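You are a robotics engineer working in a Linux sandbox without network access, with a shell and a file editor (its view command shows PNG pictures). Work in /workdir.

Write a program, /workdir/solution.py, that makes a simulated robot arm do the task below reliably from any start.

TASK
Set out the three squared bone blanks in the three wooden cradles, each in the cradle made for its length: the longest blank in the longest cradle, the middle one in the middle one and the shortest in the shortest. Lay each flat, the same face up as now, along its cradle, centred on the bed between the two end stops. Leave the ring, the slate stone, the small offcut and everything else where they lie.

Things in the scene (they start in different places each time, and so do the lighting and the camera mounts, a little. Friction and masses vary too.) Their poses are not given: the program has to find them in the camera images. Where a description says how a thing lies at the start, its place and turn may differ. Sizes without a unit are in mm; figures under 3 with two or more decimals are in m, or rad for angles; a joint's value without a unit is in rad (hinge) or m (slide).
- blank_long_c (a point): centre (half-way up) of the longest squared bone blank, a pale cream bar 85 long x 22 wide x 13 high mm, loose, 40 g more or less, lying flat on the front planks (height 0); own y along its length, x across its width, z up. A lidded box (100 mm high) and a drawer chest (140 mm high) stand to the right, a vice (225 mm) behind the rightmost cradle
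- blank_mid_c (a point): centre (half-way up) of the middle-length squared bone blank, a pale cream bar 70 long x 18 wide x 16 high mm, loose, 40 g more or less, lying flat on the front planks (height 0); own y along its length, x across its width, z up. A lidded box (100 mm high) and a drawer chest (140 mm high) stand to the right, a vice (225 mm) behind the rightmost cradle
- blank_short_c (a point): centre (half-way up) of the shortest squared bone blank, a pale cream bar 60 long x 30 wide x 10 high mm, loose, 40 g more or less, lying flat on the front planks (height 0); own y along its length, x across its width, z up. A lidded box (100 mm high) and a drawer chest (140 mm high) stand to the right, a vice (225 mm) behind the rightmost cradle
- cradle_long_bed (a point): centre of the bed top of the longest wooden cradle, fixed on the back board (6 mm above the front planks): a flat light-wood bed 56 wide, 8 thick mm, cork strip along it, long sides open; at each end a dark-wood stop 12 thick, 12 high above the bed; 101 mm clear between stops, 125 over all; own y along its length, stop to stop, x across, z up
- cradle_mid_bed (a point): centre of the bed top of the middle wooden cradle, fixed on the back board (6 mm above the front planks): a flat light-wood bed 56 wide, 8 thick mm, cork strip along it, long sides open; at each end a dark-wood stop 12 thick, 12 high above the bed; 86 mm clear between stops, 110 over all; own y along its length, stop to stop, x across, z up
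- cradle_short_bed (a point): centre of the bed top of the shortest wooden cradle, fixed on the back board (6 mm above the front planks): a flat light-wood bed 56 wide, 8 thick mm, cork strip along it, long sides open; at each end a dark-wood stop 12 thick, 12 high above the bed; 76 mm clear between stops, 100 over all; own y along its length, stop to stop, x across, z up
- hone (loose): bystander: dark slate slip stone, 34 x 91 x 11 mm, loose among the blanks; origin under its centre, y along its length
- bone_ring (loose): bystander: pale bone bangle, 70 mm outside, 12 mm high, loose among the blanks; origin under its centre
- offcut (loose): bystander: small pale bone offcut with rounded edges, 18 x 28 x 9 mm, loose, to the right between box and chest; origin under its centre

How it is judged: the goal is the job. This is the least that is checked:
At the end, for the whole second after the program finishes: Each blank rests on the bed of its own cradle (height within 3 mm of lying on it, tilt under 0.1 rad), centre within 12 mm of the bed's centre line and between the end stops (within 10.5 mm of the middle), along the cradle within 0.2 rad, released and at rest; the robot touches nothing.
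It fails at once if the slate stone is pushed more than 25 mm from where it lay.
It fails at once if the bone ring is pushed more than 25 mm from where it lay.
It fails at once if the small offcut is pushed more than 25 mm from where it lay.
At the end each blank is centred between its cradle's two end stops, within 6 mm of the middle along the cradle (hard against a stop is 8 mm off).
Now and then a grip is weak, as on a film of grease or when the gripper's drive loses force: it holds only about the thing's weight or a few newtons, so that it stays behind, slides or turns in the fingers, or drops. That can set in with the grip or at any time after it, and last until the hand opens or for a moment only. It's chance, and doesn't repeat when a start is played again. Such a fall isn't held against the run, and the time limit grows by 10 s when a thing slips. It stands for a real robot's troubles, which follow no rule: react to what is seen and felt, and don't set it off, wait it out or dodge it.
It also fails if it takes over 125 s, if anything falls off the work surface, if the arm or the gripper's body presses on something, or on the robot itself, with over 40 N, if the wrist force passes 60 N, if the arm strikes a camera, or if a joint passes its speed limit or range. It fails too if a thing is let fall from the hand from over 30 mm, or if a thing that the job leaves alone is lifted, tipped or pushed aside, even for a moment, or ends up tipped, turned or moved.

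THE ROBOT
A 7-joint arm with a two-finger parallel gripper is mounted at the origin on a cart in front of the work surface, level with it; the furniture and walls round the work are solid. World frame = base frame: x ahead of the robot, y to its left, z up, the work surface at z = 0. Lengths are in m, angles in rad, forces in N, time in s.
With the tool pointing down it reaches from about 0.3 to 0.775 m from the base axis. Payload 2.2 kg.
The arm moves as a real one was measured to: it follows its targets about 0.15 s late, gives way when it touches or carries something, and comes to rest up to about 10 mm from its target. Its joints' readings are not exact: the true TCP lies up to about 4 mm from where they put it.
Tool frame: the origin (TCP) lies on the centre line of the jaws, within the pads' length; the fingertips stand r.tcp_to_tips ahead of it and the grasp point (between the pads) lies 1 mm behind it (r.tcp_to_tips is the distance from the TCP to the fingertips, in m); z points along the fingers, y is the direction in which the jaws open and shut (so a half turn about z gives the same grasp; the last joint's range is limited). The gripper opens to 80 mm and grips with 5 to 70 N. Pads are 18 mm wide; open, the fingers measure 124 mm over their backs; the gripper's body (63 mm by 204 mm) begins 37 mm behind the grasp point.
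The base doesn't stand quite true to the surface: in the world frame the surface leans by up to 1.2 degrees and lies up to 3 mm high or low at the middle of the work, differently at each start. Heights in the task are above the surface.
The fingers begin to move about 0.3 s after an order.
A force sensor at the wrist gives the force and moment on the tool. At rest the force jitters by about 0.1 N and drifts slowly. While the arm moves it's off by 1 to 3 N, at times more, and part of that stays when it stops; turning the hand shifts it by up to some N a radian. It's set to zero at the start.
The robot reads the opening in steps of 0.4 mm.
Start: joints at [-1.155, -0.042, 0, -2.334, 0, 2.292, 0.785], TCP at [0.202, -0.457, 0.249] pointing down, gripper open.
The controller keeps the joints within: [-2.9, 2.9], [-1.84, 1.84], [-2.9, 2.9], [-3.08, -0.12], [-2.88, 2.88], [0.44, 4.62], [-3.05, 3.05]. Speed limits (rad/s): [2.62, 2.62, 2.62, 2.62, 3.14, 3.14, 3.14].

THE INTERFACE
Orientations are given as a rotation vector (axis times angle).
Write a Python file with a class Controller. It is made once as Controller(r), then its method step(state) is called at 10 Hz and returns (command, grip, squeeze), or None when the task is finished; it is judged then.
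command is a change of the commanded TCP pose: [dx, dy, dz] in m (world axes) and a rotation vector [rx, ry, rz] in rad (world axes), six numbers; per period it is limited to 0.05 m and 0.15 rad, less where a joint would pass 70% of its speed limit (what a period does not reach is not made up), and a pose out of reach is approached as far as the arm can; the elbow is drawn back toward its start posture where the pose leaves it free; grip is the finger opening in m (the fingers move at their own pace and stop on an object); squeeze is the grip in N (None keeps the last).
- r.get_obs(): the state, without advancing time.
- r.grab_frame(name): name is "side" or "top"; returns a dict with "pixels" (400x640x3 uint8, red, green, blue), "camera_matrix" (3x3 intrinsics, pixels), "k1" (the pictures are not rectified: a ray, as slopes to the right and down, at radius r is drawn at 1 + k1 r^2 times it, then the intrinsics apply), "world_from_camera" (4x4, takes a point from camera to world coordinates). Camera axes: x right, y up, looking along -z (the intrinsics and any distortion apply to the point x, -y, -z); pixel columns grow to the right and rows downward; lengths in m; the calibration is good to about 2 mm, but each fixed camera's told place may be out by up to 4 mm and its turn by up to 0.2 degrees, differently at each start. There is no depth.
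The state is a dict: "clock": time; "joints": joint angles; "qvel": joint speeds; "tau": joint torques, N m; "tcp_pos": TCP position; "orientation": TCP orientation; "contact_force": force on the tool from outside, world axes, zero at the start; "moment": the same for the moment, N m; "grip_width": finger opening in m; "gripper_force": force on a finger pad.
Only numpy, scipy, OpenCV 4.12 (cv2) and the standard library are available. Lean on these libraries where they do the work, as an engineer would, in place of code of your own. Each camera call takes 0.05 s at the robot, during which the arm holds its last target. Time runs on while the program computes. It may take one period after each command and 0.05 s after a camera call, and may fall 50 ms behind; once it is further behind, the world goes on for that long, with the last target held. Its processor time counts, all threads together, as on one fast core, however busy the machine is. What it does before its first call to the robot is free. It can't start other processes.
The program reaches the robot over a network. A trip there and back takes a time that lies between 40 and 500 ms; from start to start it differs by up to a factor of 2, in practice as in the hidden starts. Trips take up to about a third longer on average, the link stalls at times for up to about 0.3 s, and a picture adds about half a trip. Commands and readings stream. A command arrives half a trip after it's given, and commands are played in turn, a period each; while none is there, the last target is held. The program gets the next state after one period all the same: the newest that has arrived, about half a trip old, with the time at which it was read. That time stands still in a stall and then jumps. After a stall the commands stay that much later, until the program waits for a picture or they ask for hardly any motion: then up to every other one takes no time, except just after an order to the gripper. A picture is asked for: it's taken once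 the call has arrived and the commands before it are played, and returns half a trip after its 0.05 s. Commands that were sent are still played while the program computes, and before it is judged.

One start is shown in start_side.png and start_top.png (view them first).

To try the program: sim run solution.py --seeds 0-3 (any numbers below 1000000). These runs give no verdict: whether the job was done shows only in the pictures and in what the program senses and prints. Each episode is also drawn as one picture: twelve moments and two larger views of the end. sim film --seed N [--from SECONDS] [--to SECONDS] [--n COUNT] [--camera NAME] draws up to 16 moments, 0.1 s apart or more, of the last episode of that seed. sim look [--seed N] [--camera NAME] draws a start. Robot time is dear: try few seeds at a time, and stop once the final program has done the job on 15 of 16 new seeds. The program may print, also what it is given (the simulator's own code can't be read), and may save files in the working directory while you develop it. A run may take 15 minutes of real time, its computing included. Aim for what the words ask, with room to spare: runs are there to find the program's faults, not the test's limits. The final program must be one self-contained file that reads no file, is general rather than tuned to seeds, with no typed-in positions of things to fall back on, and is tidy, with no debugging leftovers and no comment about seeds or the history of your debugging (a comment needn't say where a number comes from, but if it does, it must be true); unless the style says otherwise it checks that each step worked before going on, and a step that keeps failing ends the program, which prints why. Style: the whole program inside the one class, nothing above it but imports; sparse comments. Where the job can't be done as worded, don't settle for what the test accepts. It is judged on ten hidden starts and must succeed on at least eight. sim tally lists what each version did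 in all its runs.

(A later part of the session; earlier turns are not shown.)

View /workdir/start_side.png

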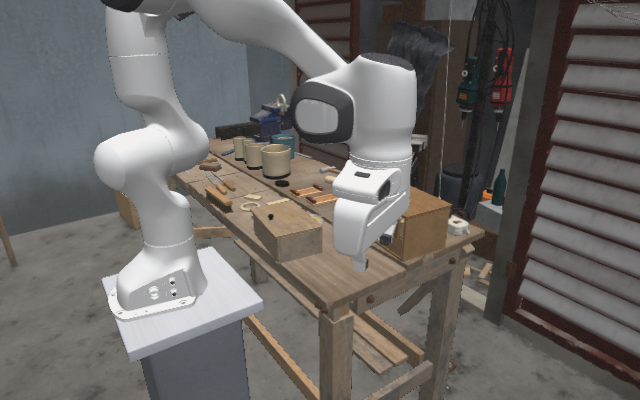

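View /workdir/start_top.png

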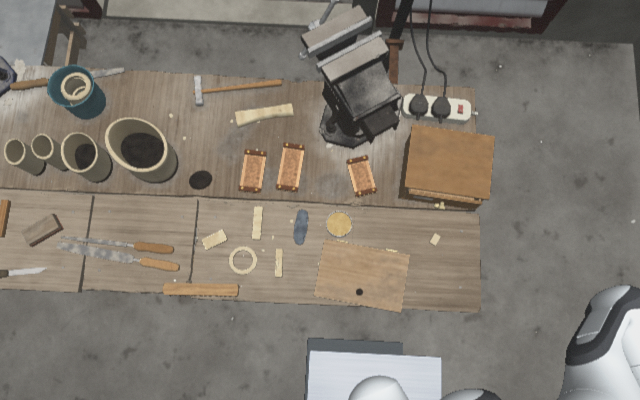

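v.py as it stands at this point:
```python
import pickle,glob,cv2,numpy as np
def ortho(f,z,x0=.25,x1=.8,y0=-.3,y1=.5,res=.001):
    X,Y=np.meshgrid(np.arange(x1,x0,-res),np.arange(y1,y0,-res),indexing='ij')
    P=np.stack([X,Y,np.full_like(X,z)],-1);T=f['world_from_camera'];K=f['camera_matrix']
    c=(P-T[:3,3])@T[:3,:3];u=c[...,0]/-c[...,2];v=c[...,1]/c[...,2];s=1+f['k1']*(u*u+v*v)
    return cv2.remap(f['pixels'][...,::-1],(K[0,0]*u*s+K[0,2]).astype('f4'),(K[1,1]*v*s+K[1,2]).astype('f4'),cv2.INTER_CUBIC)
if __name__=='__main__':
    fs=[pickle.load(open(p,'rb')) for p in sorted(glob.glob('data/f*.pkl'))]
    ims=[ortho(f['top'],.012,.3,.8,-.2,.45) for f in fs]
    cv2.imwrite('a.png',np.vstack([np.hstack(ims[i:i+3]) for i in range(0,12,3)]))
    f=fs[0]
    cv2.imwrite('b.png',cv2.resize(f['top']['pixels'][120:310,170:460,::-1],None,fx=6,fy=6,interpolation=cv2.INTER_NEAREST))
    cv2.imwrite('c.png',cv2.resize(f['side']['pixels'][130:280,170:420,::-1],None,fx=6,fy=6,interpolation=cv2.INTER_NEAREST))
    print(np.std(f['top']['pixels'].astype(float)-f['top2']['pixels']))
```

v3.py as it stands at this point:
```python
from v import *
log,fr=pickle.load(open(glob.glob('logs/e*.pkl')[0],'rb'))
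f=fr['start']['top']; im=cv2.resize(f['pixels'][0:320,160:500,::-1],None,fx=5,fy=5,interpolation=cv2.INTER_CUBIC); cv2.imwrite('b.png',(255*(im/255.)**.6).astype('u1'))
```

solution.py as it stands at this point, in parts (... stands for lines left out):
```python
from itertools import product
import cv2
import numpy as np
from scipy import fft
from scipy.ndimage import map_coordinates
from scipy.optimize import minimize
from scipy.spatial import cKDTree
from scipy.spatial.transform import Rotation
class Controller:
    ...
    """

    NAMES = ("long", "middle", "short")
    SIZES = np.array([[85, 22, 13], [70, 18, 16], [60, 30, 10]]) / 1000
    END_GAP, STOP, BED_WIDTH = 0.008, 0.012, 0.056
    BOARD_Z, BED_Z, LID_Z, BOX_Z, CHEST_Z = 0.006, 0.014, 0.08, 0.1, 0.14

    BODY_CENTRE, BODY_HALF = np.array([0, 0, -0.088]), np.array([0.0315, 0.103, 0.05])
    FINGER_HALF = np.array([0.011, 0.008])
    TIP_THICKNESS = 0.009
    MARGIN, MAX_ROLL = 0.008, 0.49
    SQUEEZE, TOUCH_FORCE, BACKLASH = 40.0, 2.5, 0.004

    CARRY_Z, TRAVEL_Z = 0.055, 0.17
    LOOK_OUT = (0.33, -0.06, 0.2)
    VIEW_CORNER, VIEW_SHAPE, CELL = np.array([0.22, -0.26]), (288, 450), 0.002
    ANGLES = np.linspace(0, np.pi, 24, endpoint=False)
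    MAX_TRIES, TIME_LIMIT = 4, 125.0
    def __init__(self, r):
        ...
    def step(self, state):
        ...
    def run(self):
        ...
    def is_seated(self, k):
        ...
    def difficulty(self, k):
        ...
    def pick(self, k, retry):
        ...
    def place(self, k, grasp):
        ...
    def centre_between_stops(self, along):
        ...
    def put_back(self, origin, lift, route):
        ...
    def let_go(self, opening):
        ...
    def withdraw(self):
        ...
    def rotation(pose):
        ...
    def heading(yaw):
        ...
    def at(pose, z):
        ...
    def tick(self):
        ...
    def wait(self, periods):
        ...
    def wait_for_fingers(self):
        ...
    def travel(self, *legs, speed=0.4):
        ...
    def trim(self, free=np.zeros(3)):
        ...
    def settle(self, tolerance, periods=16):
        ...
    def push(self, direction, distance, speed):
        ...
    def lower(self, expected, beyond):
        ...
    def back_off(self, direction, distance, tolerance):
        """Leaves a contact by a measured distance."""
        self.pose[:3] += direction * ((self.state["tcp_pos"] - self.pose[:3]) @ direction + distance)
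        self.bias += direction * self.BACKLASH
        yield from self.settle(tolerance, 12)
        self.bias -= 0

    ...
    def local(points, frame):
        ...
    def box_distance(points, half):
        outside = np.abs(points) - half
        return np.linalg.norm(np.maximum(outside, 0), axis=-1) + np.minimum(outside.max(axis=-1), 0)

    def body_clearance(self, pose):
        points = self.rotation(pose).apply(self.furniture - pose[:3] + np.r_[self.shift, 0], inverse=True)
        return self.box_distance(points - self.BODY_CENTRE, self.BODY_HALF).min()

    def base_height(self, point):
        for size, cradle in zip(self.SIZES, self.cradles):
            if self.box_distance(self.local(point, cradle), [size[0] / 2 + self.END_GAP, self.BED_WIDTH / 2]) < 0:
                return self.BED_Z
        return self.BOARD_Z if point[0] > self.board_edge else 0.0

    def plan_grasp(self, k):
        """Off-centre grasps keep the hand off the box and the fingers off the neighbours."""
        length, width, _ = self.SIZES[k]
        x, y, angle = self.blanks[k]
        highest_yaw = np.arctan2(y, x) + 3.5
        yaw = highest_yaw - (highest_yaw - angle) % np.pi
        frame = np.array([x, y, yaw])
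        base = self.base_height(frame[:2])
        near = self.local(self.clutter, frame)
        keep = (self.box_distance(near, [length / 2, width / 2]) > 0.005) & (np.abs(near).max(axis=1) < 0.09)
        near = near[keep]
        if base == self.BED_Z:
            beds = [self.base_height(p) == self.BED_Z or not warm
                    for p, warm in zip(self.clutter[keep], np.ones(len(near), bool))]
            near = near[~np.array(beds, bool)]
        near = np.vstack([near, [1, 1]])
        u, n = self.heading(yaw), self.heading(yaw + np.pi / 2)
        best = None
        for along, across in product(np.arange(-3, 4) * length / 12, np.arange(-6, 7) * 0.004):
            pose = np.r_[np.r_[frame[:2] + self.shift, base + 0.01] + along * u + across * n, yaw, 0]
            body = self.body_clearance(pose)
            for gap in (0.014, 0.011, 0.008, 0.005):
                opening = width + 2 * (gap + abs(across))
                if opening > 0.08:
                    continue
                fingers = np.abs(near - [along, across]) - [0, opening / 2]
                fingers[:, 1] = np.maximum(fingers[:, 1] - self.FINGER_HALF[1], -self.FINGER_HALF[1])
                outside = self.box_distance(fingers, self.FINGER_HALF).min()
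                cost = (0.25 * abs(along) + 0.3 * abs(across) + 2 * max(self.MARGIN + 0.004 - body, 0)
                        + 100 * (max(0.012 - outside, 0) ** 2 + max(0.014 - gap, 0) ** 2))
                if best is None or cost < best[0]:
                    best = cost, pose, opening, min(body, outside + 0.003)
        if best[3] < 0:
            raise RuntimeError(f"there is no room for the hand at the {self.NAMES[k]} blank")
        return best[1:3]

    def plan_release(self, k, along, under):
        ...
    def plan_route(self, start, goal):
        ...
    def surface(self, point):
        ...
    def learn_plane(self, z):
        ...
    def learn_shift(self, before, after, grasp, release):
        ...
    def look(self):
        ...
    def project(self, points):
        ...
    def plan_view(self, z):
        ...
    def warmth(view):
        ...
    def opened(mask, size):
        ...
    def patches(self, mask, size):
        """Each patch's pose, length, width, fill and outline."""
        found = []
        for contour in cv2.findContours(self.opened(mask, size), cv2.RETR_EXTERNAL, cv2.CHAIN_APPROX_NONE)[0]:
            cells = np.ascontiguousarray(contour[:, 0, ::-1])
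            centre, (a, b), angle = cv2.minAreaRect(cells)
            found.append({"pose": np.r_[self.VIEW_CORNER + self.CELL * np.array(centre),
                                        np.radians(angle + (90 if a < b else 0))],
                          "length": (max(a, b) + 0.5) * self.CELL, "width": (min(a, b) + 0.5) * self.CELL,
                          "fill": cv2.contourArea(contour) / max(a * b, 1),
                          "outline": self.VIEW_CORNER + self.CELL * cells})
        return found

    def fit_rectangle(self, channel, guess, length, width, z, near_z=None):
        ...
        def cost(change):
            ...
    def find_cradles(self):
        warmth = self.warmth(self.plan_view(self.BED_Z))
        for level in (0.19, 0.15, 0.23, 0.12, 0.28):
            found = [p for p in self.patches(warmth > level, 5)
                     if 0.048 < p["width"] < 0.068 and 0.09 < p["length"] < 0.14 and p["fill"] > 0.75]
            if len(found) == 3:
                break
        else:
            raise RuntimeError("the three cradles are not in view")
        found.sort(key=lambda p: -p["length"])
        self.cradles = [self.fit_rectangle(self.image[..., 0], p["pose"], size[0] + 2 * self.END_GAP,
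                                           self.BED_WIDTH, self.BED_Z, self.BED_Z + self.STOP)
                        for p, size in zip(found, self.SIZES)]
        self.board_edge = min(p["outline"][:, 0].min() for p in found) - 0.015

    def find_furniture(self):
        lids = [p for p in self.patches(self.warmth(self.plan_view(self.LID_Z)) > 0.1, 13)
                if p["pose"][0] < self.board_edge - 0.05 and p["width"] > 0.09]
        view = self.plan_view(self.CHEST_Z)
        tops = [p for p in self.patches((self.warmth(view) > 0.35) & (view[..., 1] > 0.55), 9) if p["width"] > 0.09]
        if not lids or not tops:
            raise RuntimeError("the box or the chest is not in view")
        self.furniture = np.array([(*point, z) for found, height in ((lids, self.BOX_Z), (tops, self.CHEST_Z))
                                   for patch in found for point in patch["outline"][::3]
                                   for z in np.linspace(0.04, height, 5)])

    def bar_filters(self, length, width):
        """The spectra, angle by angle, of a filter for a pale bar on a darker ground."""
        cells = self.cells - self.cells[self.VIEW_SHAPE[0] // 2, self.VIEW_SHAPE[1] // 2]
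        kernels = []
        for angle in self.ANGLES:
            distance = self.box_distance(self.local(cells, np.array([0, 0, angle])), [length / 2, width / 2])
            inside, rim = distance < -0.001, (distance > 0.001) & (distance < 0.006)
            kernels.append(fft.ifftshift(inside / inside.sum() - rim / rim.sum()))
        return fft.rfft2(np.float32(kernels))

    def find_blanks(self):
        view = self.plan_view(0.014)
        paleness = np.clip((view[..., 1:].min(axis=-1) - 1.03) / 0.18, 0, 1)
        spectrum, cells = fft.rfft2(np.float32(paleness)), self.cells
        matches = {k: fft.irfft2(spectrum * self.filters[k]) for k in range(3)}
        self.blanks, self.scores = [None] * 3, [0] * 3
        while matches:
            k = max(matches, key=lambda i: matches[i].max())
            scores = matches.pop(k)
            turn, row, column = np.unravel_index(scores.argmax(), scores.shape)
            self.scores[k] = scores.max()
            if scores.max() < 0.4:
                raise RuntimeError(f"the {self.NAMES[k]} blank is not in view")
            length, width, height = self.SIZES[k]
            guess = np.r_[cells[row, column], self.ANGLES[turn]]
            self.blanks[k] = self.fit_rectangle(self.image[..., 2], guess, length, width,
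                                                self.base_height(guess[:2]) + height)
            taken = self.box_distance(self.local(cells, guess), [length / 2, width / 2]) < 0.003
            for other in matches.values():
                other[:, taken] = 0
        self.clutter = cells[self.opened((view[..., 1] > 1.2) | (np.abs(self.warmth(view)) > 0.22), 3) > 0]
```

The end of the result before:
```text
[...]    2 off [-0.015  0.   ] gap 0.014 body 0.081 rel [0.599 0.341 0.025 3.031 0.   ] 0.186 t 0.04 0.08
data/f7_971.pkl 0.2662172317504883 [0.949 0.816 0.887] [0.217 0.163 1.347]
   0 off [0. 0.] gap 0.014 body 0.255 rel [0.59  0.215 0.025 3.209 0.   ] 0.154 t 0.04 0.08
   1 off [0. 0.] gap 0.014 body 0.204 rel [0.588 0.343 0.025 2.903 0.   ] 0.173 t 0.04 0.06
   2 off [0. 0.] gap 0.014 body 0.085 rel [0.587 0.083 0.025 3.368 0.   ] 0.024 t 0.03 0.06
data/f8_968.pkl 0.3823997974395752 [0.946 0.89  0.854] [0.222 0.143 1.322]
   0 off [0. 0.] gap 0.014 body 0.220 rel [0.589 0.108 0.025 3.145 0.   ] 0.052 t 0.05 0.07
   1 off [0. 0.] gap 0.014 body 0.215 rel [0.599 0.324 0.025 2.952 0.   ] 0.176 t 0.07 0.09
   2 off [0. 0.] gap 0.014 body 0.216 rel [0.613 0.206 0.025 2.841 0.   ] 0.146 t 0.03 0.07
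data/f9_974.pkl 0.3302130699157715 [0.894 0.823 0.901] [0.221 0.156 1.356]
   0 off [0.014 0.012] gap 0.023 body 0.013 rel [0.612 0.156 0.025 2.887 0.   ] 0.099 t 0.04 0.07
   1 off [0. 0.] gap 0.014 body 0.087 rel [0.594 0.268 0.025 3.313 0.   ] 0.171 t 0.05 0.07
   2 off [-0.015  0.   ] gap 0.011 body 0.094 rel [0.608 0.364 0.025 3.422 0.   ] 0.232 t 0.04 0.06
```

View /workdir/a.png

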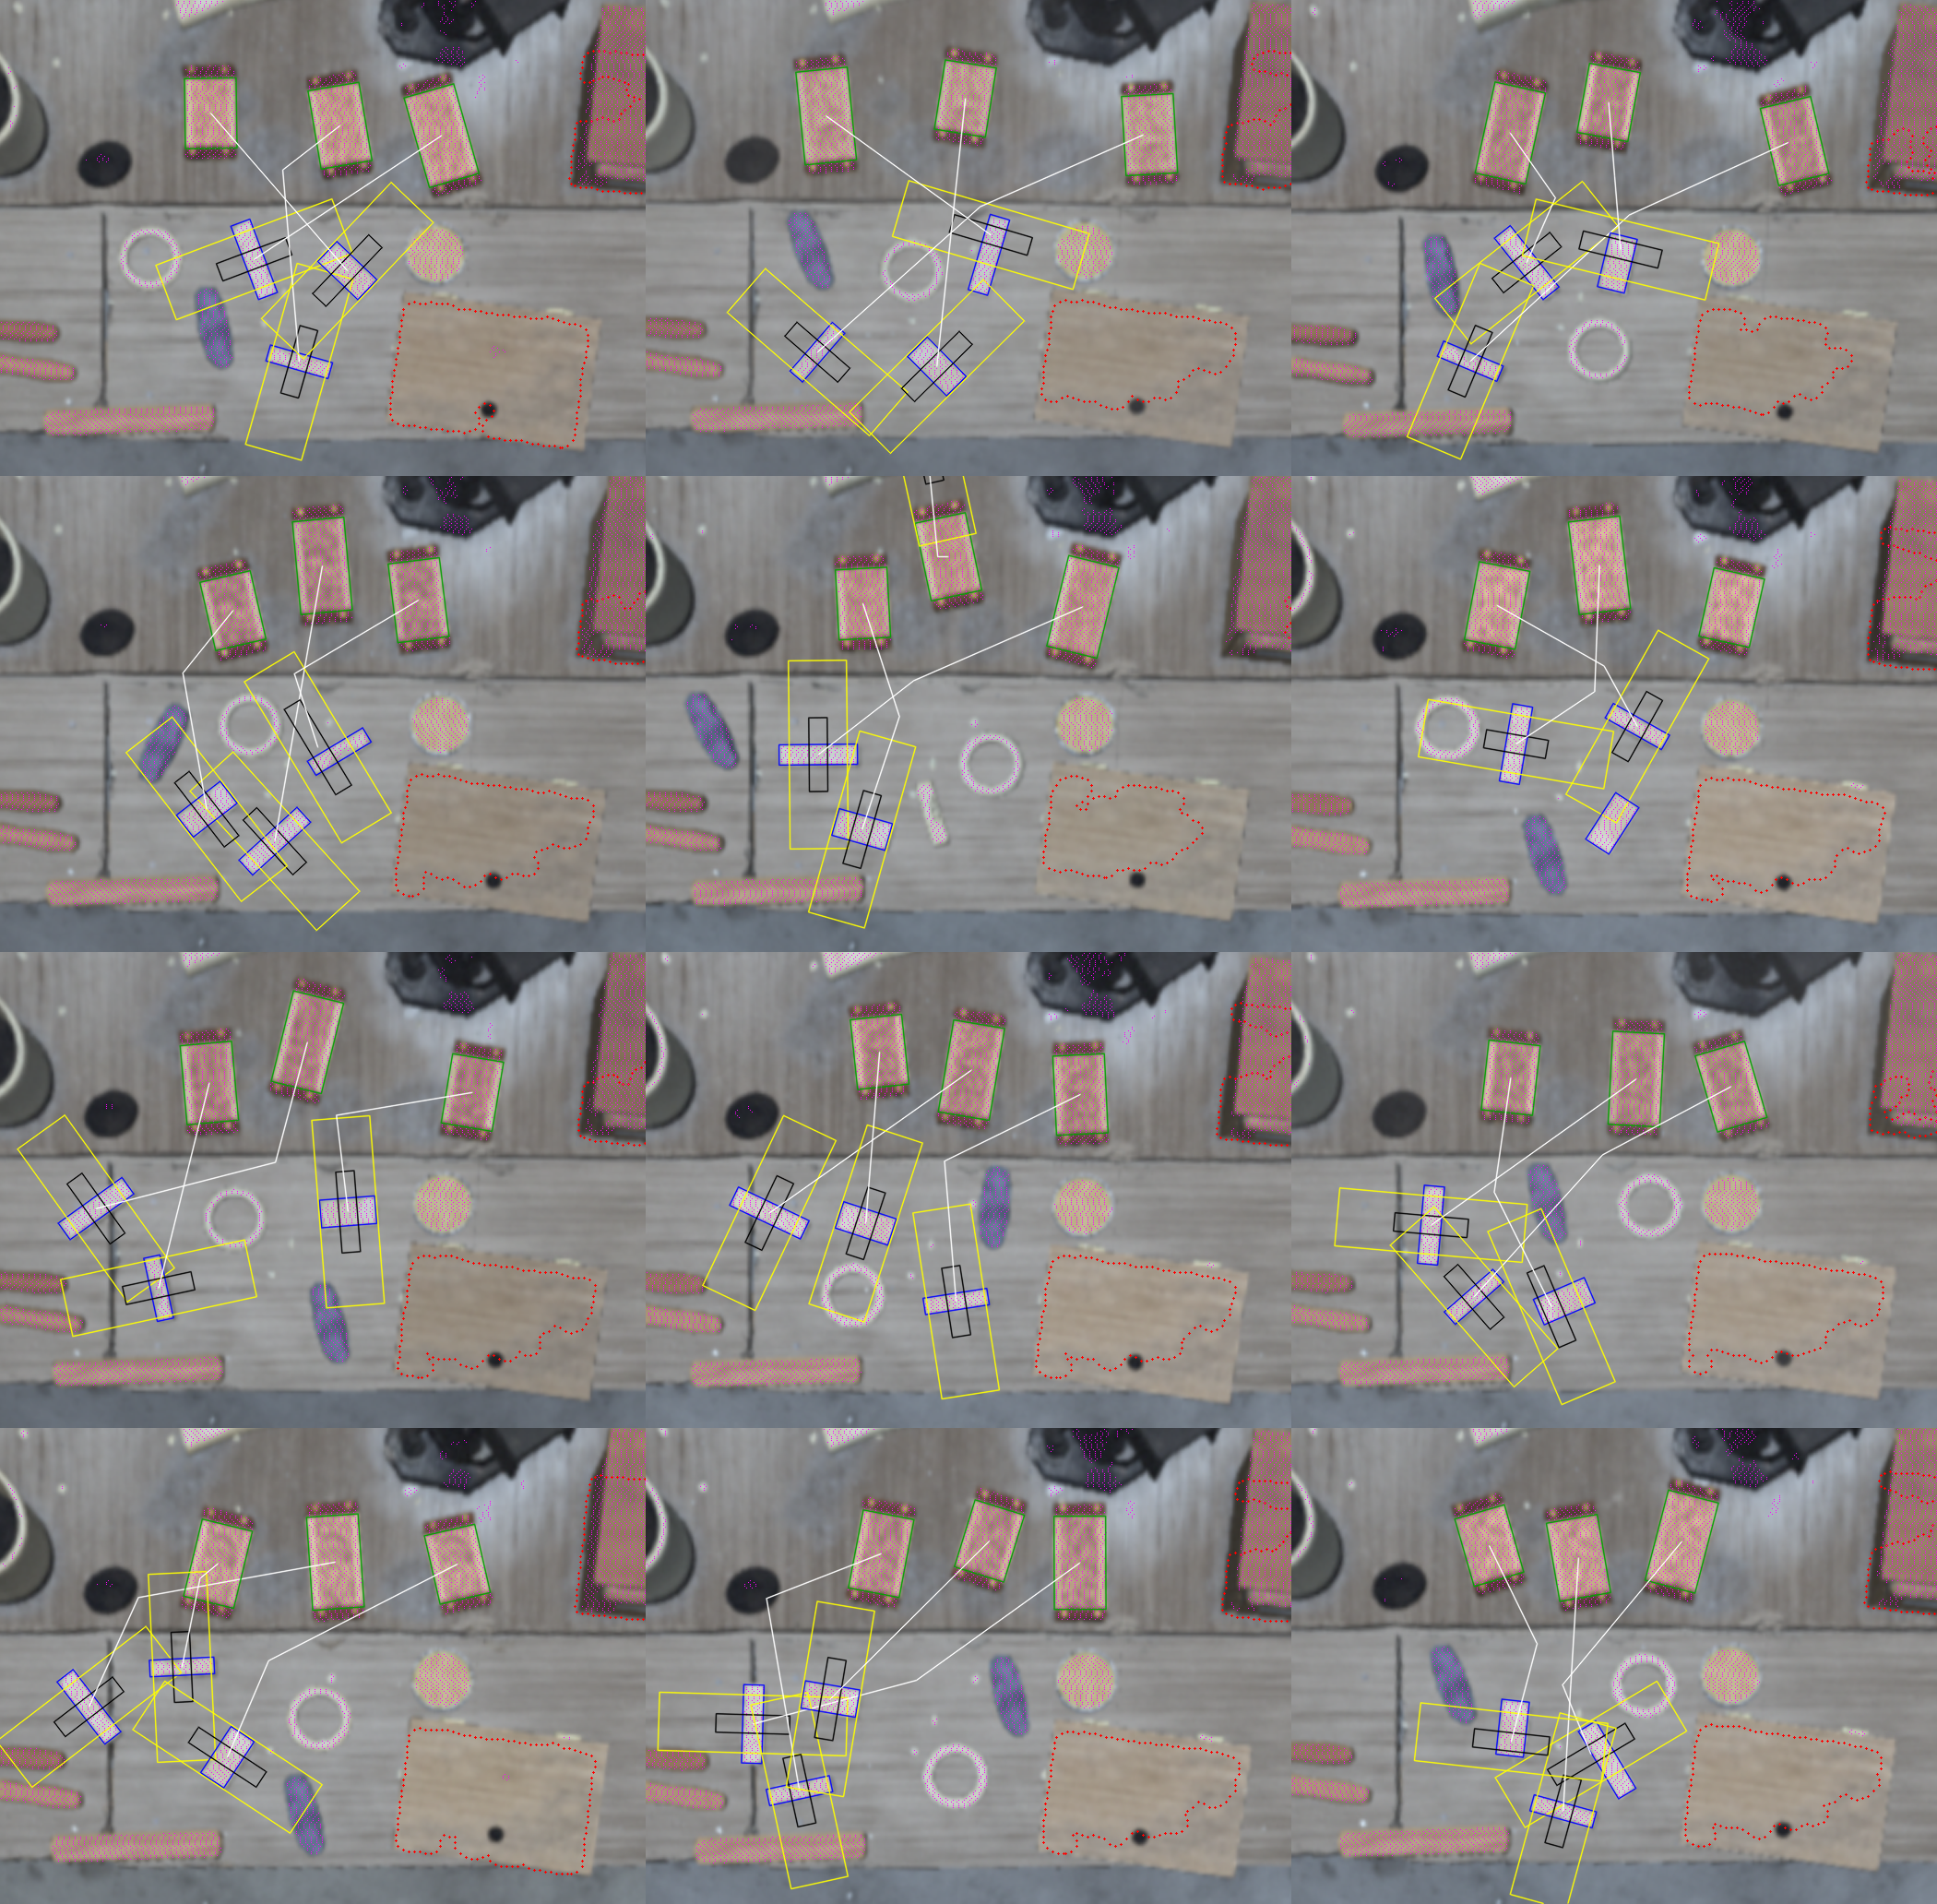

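```bash
cd /workdir; python3 - <<'E'
s=open('solution.py').read()
a=s.index("    def find_furniture"); b=s.index("    def bar_filters")
s=s[:a]+'''    def find_furniture(self):
        """Points on the walls of the box and the chest, found from their tops."""
        front = self.cells[..., 0] < self.board_edge - 0.03
        lid = (self.warmth(self.plan_view(self.LID_Z)) > 0.06) & front
        view = self.plan_view(self.CHEST_Z)
        chest = (self.warmth(view) > 0.25) & ~front & (self.cells[..., 1] < min(c[1] for c in self.cradles) - 0.04)
        chest &= view[..., 1] > 0.7 * np.median(view[chest, 1])
        self.furniture = np.empty((0, 3))
        for name, mask, height in (("box", lid, self.BOX_Z), ("chest", chest, self.CHEST_Z)):
            top = max(self.patches(mask, 13), key=lambda p: p["width"], default=None)
            if top is None or top["width"] < 0.09:
                raise RuntimeError(f"the {name} is not in view")
            corners = top["corners"]
            walls = np.linspace(corners, np.roll(corners, 1, axis=0), 30).reshape(-1, 2)
            self.furniture = np.vstack([self.furniture] + [np.c_[walls, np.full(len(walls), z)]
                                                           for z in np.linspace(0.04, height, 5)])

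'''+s[b:]
s=s.replace('''            centre, (a, b), angle = cv2.minAreaRect(cells)
''','''            centre, (a, b), angle = rectangle = cv2.minAreaRect(cells)
''').replace('"outline": self.VIEW_CORNER + self.CELL * cells}','"corners": self.VIEW_CORNER + self.CELL * cv2.boxPoints(rectangle)}').replace('p["outline"][:, 0]','p["corners"][:, 0]').replace("fill and outline","fill and corners")
s=s.replace('''            distance = self.box_distance(self.local(cells, np.array([0, 0, angle])), [length / 2, width / 2])
            inside, rim = distance < -0.001, (distance > 0.001) & (distance < 0.006)
            kernels.append(fft.ifftshift(inside / inside.sum() - rim / rim.sum()))
''','''            points = self.local(cells, np.array([0, 0, angle]))
            distance = self.box_distance(points, [length / 2, width / 2])
            inside, rim = distance < -0.001, (distance > 0.001) & (distance < 0.006)
            ends = rim & (np.abs(points[..., 1]) < width / 2)
            kernels.append(fft.ifftshift(inside / inside.sum() - 0.7 * rim / rim.sum() - 0.3 * ends / ends.sum()))
''')
s=s.replace('''        matches = {k: fft.irfft2(spectrum * self.filters[k]) for k in range(3)}
''','''        in_reach = cells[..., 0] < max(c[0] for c in self.cradles) + 0.06
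        matches = {k: fft.irfft2(spectrum * self.filters[k]) * in_reach for k in range(3)}
''')
a=s.index("        self.clutter = cells[")
s=s[:a]+'''        things = self.opened((view[..., 1] > 1.2) | (np.abs(self.warmth(view)) > 0.2), 3)
        _, labels, stats, _ = cv2.connectedComponentsWithStats(things)
        self.clutter = cells[(things > 0) & (stats[labels, cv2.CC_STAT_AREA] > 50)]
'''
s=s.replace("np.array([0.011, 0.008])","np.array([0.011, 0.0065])")
open('solution.py','w').write(s)
E
python3 off.py; cat > v6.py <<'E'
from v import *
log,fr=pickle.load(open(glob.glob('logs/e*.pkl')[0],'rb'))
z=lambda im:cv2.resize(im[...,::-1],None,fx=6,fy=6,interpolation=cv2.INTER_CUBIC)
cv2.imwrite('c.png',np.vstack([np.hstack([z(fr['c']['top']['pixels'][140:260,220:340]),z(fr['start']['side']['pixels'][170:290,310:430])]),np.hstack([z(fr['d']['side']['pixels'][20:140,180:300]),z(fr['park']['side']['pixels'][70:190,270:390])])]))
E
python3 v6.py
```

View /workdir/a.png

View /workdir/c.png

```text
data/f0_881.pkl 0.49394726753234863 [0.92  0.854 0.766] [0.255 0.155 1.332]
   0 off [0. 0.] gap 0.014 body 0.070 rel [0.588 0.1   0.025 3.418 0.   ] 0.034 t 0.06 0.09
   1 off [0. 0.] gap 0.014 body 0.056 rel [0.599 0.21  0.025 3.309 0.   ] 0.145 t 0.04 0.07
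   2 off [0. 0.] gap 0.014 body 0.030 rel [0.612 0.351 0.025 3.156 0.   ] 0.197 t 0.04 0.07
data/f10_987.pkl 0.32851719856262207 [0.874 0.775 0.872] [0.24  0.139 1.363]
   0 off [0.021 0.008] gap 0.022 body 0.008 rel [0.609 0.383 0.025 3.242 0.   ] 0.221 t 0.04 0.08
   1 off [0. 0.] gap 0.014 body 0.140 rel [0.589 0.041 0.029 3.199 0.455] 0.008 t 0.06 0.07
   2 off [0. 0.] gap 0.014 body 0.025 rel [0.628 0.232 0.025 2.985 0.   ] 0.164 t 0.03 0.07
data/f11_1000.pkl 0.29842066764831543 [0.944 0.821 0.886] [0.2  0.16 1.32]
   0 off [0. 0.] gap 0.014 body 0.119 rel [0.591 0.342 0.025 2.926 0.   ] 0.171 t 0.05 0.07
   1 off [0. 0.] gap 0.014 body 0.180 rel [0.58  0.043 0.03  3.376 0.49 ] 0.008 t 0.06 0.07
   2 off [0.    0.016] gap 0.024 body 0.009 rel [0.624 0.235 0.025 2.962 0.   ] 0.167 t 0.03 0.07
data/f1_880.pkl 0.3101322650909424 [0.858 0.777 0.856] [0.231 0.15  1.334]
   0 off [0. 0.] gap 0.014 body 0.033 rel [0.638 0.23  0.025 3.233 0.   ] 0.173 t 0.04 0.08
   1 off [-0.018  0.016] gap 0.030 body 0.011 rel [0.6   0.125 0.025 3.264 0.   ] 0.065 t 0.04 0.09
   2 off [0. 0.] gap 0.014 body 0.114 rel [0.589 0.326 0.025 3.369 0.   ] 0.183 t 0.06 0.08
data/f2_932.pkl 0.3360109329223633 [0.925 0.726 0.885] [0.213 0.128 1.353]
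   0 off [0. 0.] gap 0.014 body 0.208 rel [0.593 0.105 0.025 2.903 0.   ] 0.045 t 0.04 0.08
   1 off [0. 0.] gap 0.014 body 0.017 rel [0.647 0.251 0.025 3.35  0.   ] 0.194 t 0.04 0.08
   2 off [0. 0.] gap 0.011 body 0.151 rel [0.597 0.343 0.025 3.195 0.   ] 0.184 t 0.05 0.07
data/f3_934.pkl 0.3900487422943115 [0.934 0.869 0.879] [0.208 0.129 1.355]
   0 off [0. 0.] gap 0.011 body 0.097 rel [0.638 0.245 0.025 3.259 0.   ] 0.189 t 0.04 0.07
   1 off [0. 0.] gap 0.014 body 0.050 rel [0.595 0.356 0.025 2.954 0.   ] 0.179 t 0.04 0.07
   2 off [-0.015  0.016] gap 0.024 body 0.001 rel [0.592 0.102 0.025 2.922 0.   ] 0.044 t 0.03 0.07
data/f4_936.pkl 0.3415186405181885 [0.916 0.764 0.85 ] [0.206 0.138 1.342]
   0 off [0. 0.] gap 0.014 body 0.250 rel [0.637 0.246 0.025 2.9   0.   ] 0.169 t 0.04 0.09
   1 off [0. 0.] gap 0.014 body 0.157 rel [0.593 0.352 0.025 3.23  0.   ] 0.193 t 0.06 0.06
   2 off [0. 0.] gap 0.014 body 0.020 rel [0.583 0.067 0.025 2.977 0.   ] 0.012 t 0.03 0.07
data/f5_933.pkl 0.33722400665283203 [0.874 0.906 0.897] [0.25  0.157 1.331]
   0 off [0. 0.] gap 0.014 body 0.259 rel [0.607 0.226 0.025 2.975 0.   ] 0.145 t 0.07 0.16
   1 off [0. 0.] gap 0.014 body 0.037 rel [0.581 0.108 0.025 3.19  0.   ] 0.044 t 0.08 0.18
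   2 off [0. 0.] gap 0.008 body 0.166 rel [0.627 0.325 0.025 3.247 0.   ] 0.207 t 0.08 0.12
data/f6_965.pkl 0.4098014831542969 [0.931 0.837 0.823] [0.235 0.13  1.358]
   0 off [0. 0.] gap 0.014 body 0.187 rel [0.597 0.205 0.025 3.09  0.   ] 0.147 t 0.08 0.19
   1 off [0. 0.] gap 0.014 body 0.136 rel [0.589 0.102 0.025 3.428 0.   ] 0.041 t 0.16 0.16
   2 off [0. 0.] gap 0.014 body 0.058 rel [0.599 0.341 0.025 3.031 0.   ] 0.176 t 0.03 0.07
data/f7_971.pkl 0.39742040634155273 [0.946 0.825 0.882] [0.217 0.163 1.347]
   0 off [0. 0.] gap 0.014 body 0.251 rel [0.59  0.215 0.025 3.209 0.   ] 0.147 t 0.03 0.06
   1 off [0. 0.] gap 0.014 body 0.201 rel [0.588 0.343 0.025 2.903 0.   ] 0.163 t 0.04 0.06
   2 off [0. 0.] gap 0.014 body 0.083 rel [0.587 0.083 0.025 3.368 0.   ] 0.023 t 0.03 0.07
data/f8_968.pkl 0.5546073913574219 [0.948 0.893 0.843] [0.222 0.143 1.322]
   0 off [0. 0.] gap 0.014 body 0.219 rel [0.589 0.108 0.025 3.145 0.   ] 0.051 t 0.05 0.07
   1 off [0. 0.] gap 0.014 body 0.207 rel [0.599 0.324 0.025 2.952 0.   ] 0.164 t 0.07 0.09
   2 off [0. 0.] gap 0.014 body 0.213 rel [0.613 0.206 0.025 2.841 0.   ] 0.141 t 0.03 0.07
data/f9_974.pkl 0.5642633438110352 [0.894 0.838 0.905] [0.221 0.156 1.356]
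   0 off [0.014 0.016] gap 0.027 body 0.012 rel [0.612 0.156 0.025 2.887 0.   ] 0.095 t 0.05 0.08
   1 off [0. 0.] gap 0.014 body 0.085 rel [0.594 0.268 0.025 3.313 0.   ] 0.162 t 0.06 0.07
   2 off [-0.015  0.   ] gap 0.011 body 0.092 rel [0.608 0.364 0.025 3.422 0.   ] 0.220 t 0.05 0.07
```

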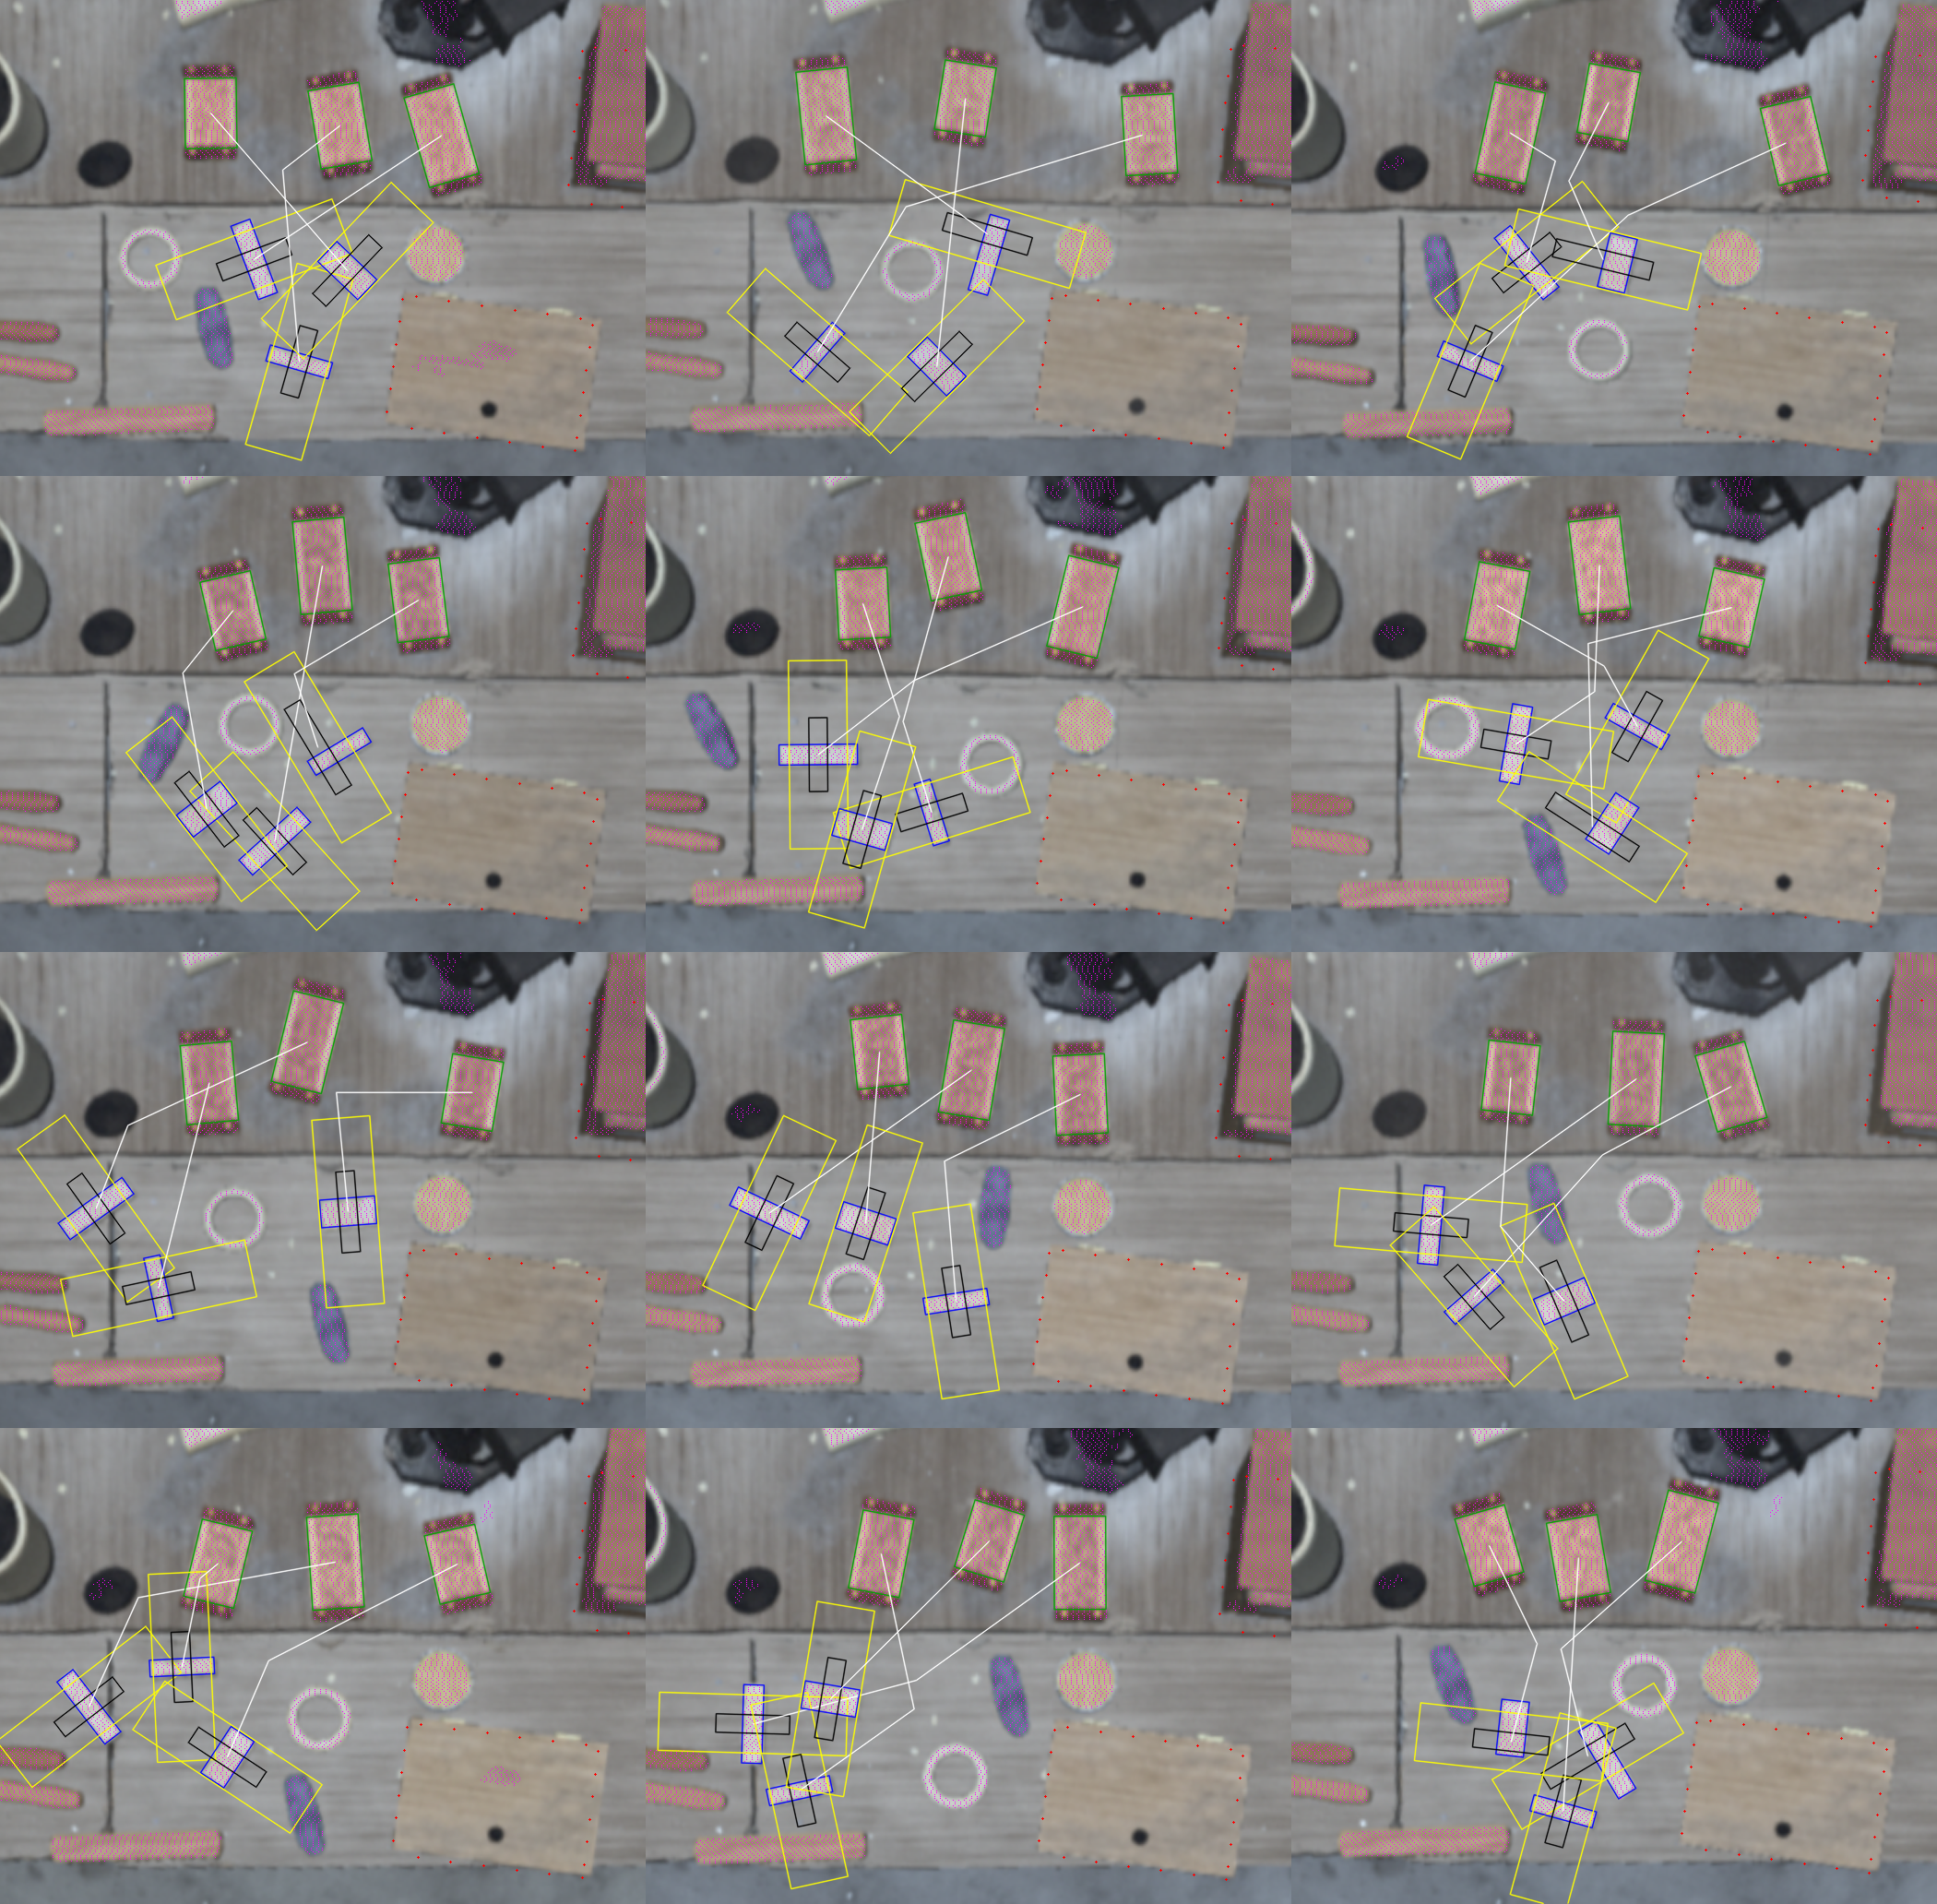

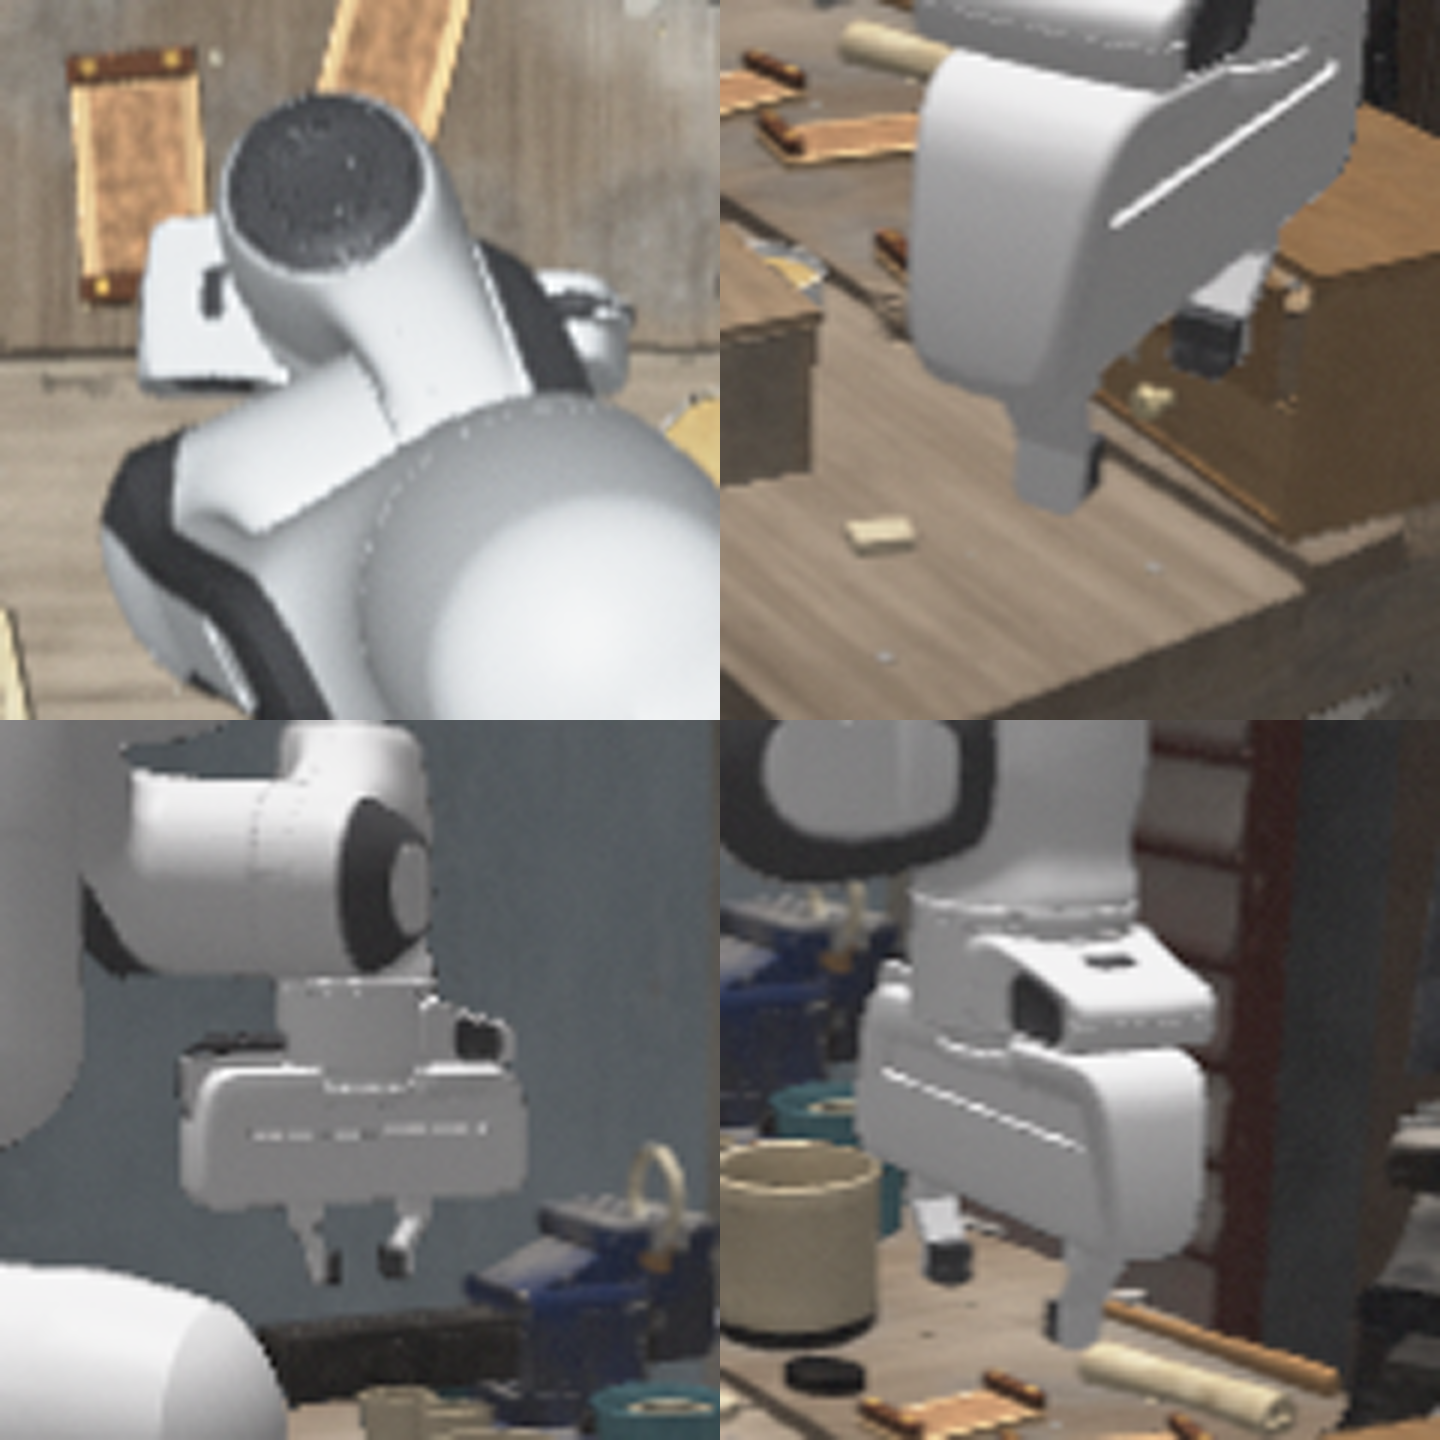

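```bash
cd /workdir; python3 - <<'E'
s=open('solution.py').read()
s=s.replace("np.array([0.0315, 0.103, 0.05])","np.array([0.026, 0.103, 0.05])").replace("[0.011, 0.0065]","[0.011, 0.007]").replace("TIP_THICKNESS = 0.009","TIP_THICKNESS = 0.011")
s=s.replace("        self.bias -= 0\n","")
a=s.index("        near = self.local(self.clutter, frame)"); b=s.index("        u, n = self.heading")
s=s[:a]+'''        others = self.clutter[np.linalg.norm(self.clutter - frame[:2], axis=1) < 0.1]
        if base == self.BED_Z:
            others = others[~self.on_bed(others, 0.005)]
        near = self.local(others, frame)
        near = np.vstack([near[self.box_distance(near, [length / 2, width / 2]) > 0.005], [1, 1]])
'''+s[b:]
a=s.index("    def base_height"); b=s.index("    def plan_grasp")
s=s[:a]+'''    def on_bed(self, points, margin=0.0):
        return np.any([self.box_distance(self.local(points, cradle), [length / 2 + self.END_GAP, self.BED_WIDTH / 2])
                       < margin for length, cradle in zip(self.SIZES[:, 0], self.cradles)], axis=0)

    def base_height(self, point):
        if self.on_bed(point):
            return self.BED_Z
        return self.BOARD_Z if point[0] > self.board_edge else 0.0

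'''+s[b:]
open('solution.py','w').write(s)
import pickle,glob,numpy as np
log,fr=pickle.load(open(glob.glob('logs/e*.pkl')[0],'rb'))
for i in (270,276,285,299): print(log[i]['contact_force'],log[i]['moment'])
E
cat > tail.py <<'E'


import pickle, os
_C = Controller
class Controller(_C):
    def __init__(s, r):
        s.log=[]; s.frames=[]; s.ev=[]; super().__init__(r)
    def note(s,*a):
        s.ev.append((s.state['clock'],)+a)
    def look(s):
        super().look(); s.frames.append(s.frame)
    def find_blanks(s):
        super().find_blanks()
        e=[np.r_[s.local(s.blanks[k][:2],s.cradles[k])*1e3,np.degrees((s.blanks[k][2]-s.cradles[k][2]+np.pi/2)%np.pi-np.pi/2)].round(1).tolist() for k in range(3)]
        s.last=e
        if VERB: print('%.1f look'%s.state['clock'],e,np.round(s.scores,2),'shift',(s.shift*1e3).round(1),'lag',s.lag)
    def step(s,st):
        try: o=super().step(st)
        except Exception:
            import traceback; print(traceback.format_exc()); o=None
        g=s.job; names=[]
        while g is not None and getattr(g,'gi_frame',None): names.append(g.gi_code.co_name); g=g.gi_yieldfrom
        s.log.append(dict(st,pose=s.pose.copy(),bias=s.bias.copy(),grip=s.grip,lag=s.lag,ph='/'.join(n for n in names[1:] if n!='tick')))
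        if o is None:
            print('END %.1f'%st['clock'],getattr(s,'last',None),'shift',(s.shift*1e3).round(1),'plane',(s.plane*1e3).round(1),'lag',s.lag,'maxroll %.2f'%max(l['pose'][4] for l in s.log))
            tag='%.4f'%s.frames[0]['world_from_camera'][0,3]; print('tag',tag)
            pickle.dump((s.log,s.frames),open('/workdir/logs/r%s.pkl'%tag,'wb'))
        return o
VERB=True
E
cat solution.py tail.py > dev.py; sim run dev.py --seeds 0,10
```

```text
[-0.06931348 -0.54331703 -0.26517885] [-0.0547886  -0.0224259  -0.00188774]
[-2.75013286 -2.31740379  4.6748567 ] [-0.25808255  0.580728    0.07301585]
[-3.82672394 -3.09054335 10.93169277] [-0.2818802   0.84470779  0.10044016]
[-4.81585271 -3.44919364 10.59599905] [-0.40037515  1.07086295  0.12099737]
seed 0: ran (72.61 s, 0.85 s of it while the program computed)
  peaks (forces smoothed over 0.04 s; joint_speed as a share of its limit): {'wrist_N': 15.05, 'joint_speed': 0.49}
  printed:
    0.0 look [[-292.5, 78.5, -53.0], [-152.4, 105.4, -65.9], [-203.3, 76.1, -65.3]] [0.86 0.78 0.86] shift [0. 0.] lag 6
    24.3 look [[0.1, 0.9, -1.0], [-152.4, 105.5, -66.2], [-203.3, 76.1, -65.3]] [0.92 0.78 0.85] shift [0. 0.] lag 7
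    48.5 look [[0.1, 0.8, -0.9], [-152.5, 105.5, -66.2], [-0.5, -0.3, -1.1]] [0.92 0.78 0.89] shift [-3.  -1.6] lag 5
    70.7 look [[0.2, 0.8, -0.8], [1.2, -2.9, -5.5], [-0.5, -0.3, -1.1]] [0.92 0.78 0.89] shift [-3.5 -1.6] lag 5
    All three blanks are in their cradles.
    END 70.7 [[0.2, 0.8, -0.8], [1.2, -2.9, -5.5], [-0.5, -0.3, -1.1]] shift [-5.2 -1.1] plane [ 6.   3.8 12.1] lag 5 maxroll 0.00
    tag 0.2312
seed 10: ran (76.66 s, 0.97 s of it while the program computed)
  peaks (forces smoothed over 0.04 s; joint_speed as a share of its limit): {'wrist_N': 12.92, 'joint_speed': 0.58}
  printed:
    0.0 look [[-167.3, -160.5, -22.1], [-214.8, 373.1, -44.2], [-291.7, -14.8, 53.6]] [0.87 0.78 0.87] shift [0. 0.] lag 6
    26.9 look [[1.0, 1.9, -0.1], [-214.8, 373.1, -44.2], [-291.6, -14.8, 53.7]] [0.91 0.77 0.88] shift [0. 0.] lag 5
    50.3 look [[1.0, 2.0, -0.2], [-214.9, 373.1, -44.5], [-0.1, -0.8, -0.5]] [0.91 0.77 0.85] shift [-0.2 -2.6] lag 6
    74.7 look [[1.1, 2.0, -0.2], [0.1, 1.4, -1.7], [-0.0, -0.8, -0.5]] [0.91 0.89 0.85] shift [-0.2 -2.4] lag 6
    All three blanks are in their cradles.
    END 74.7 [[1.1, 2.0, -0.2], [0.1, 1.4, -1.7], [-0.0, -0.8, -0.5]] shift [-0.2 -2.4] plane [ 4.2 -8.7  9. ] lag 6 maxroll 0.45
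    tag 0.2395
seed 0 drawn, picture: /workdir/pics/film_15_0.png
seed 10 drawn, picture: /workdir/pics/film_15_10.png
2 run
```

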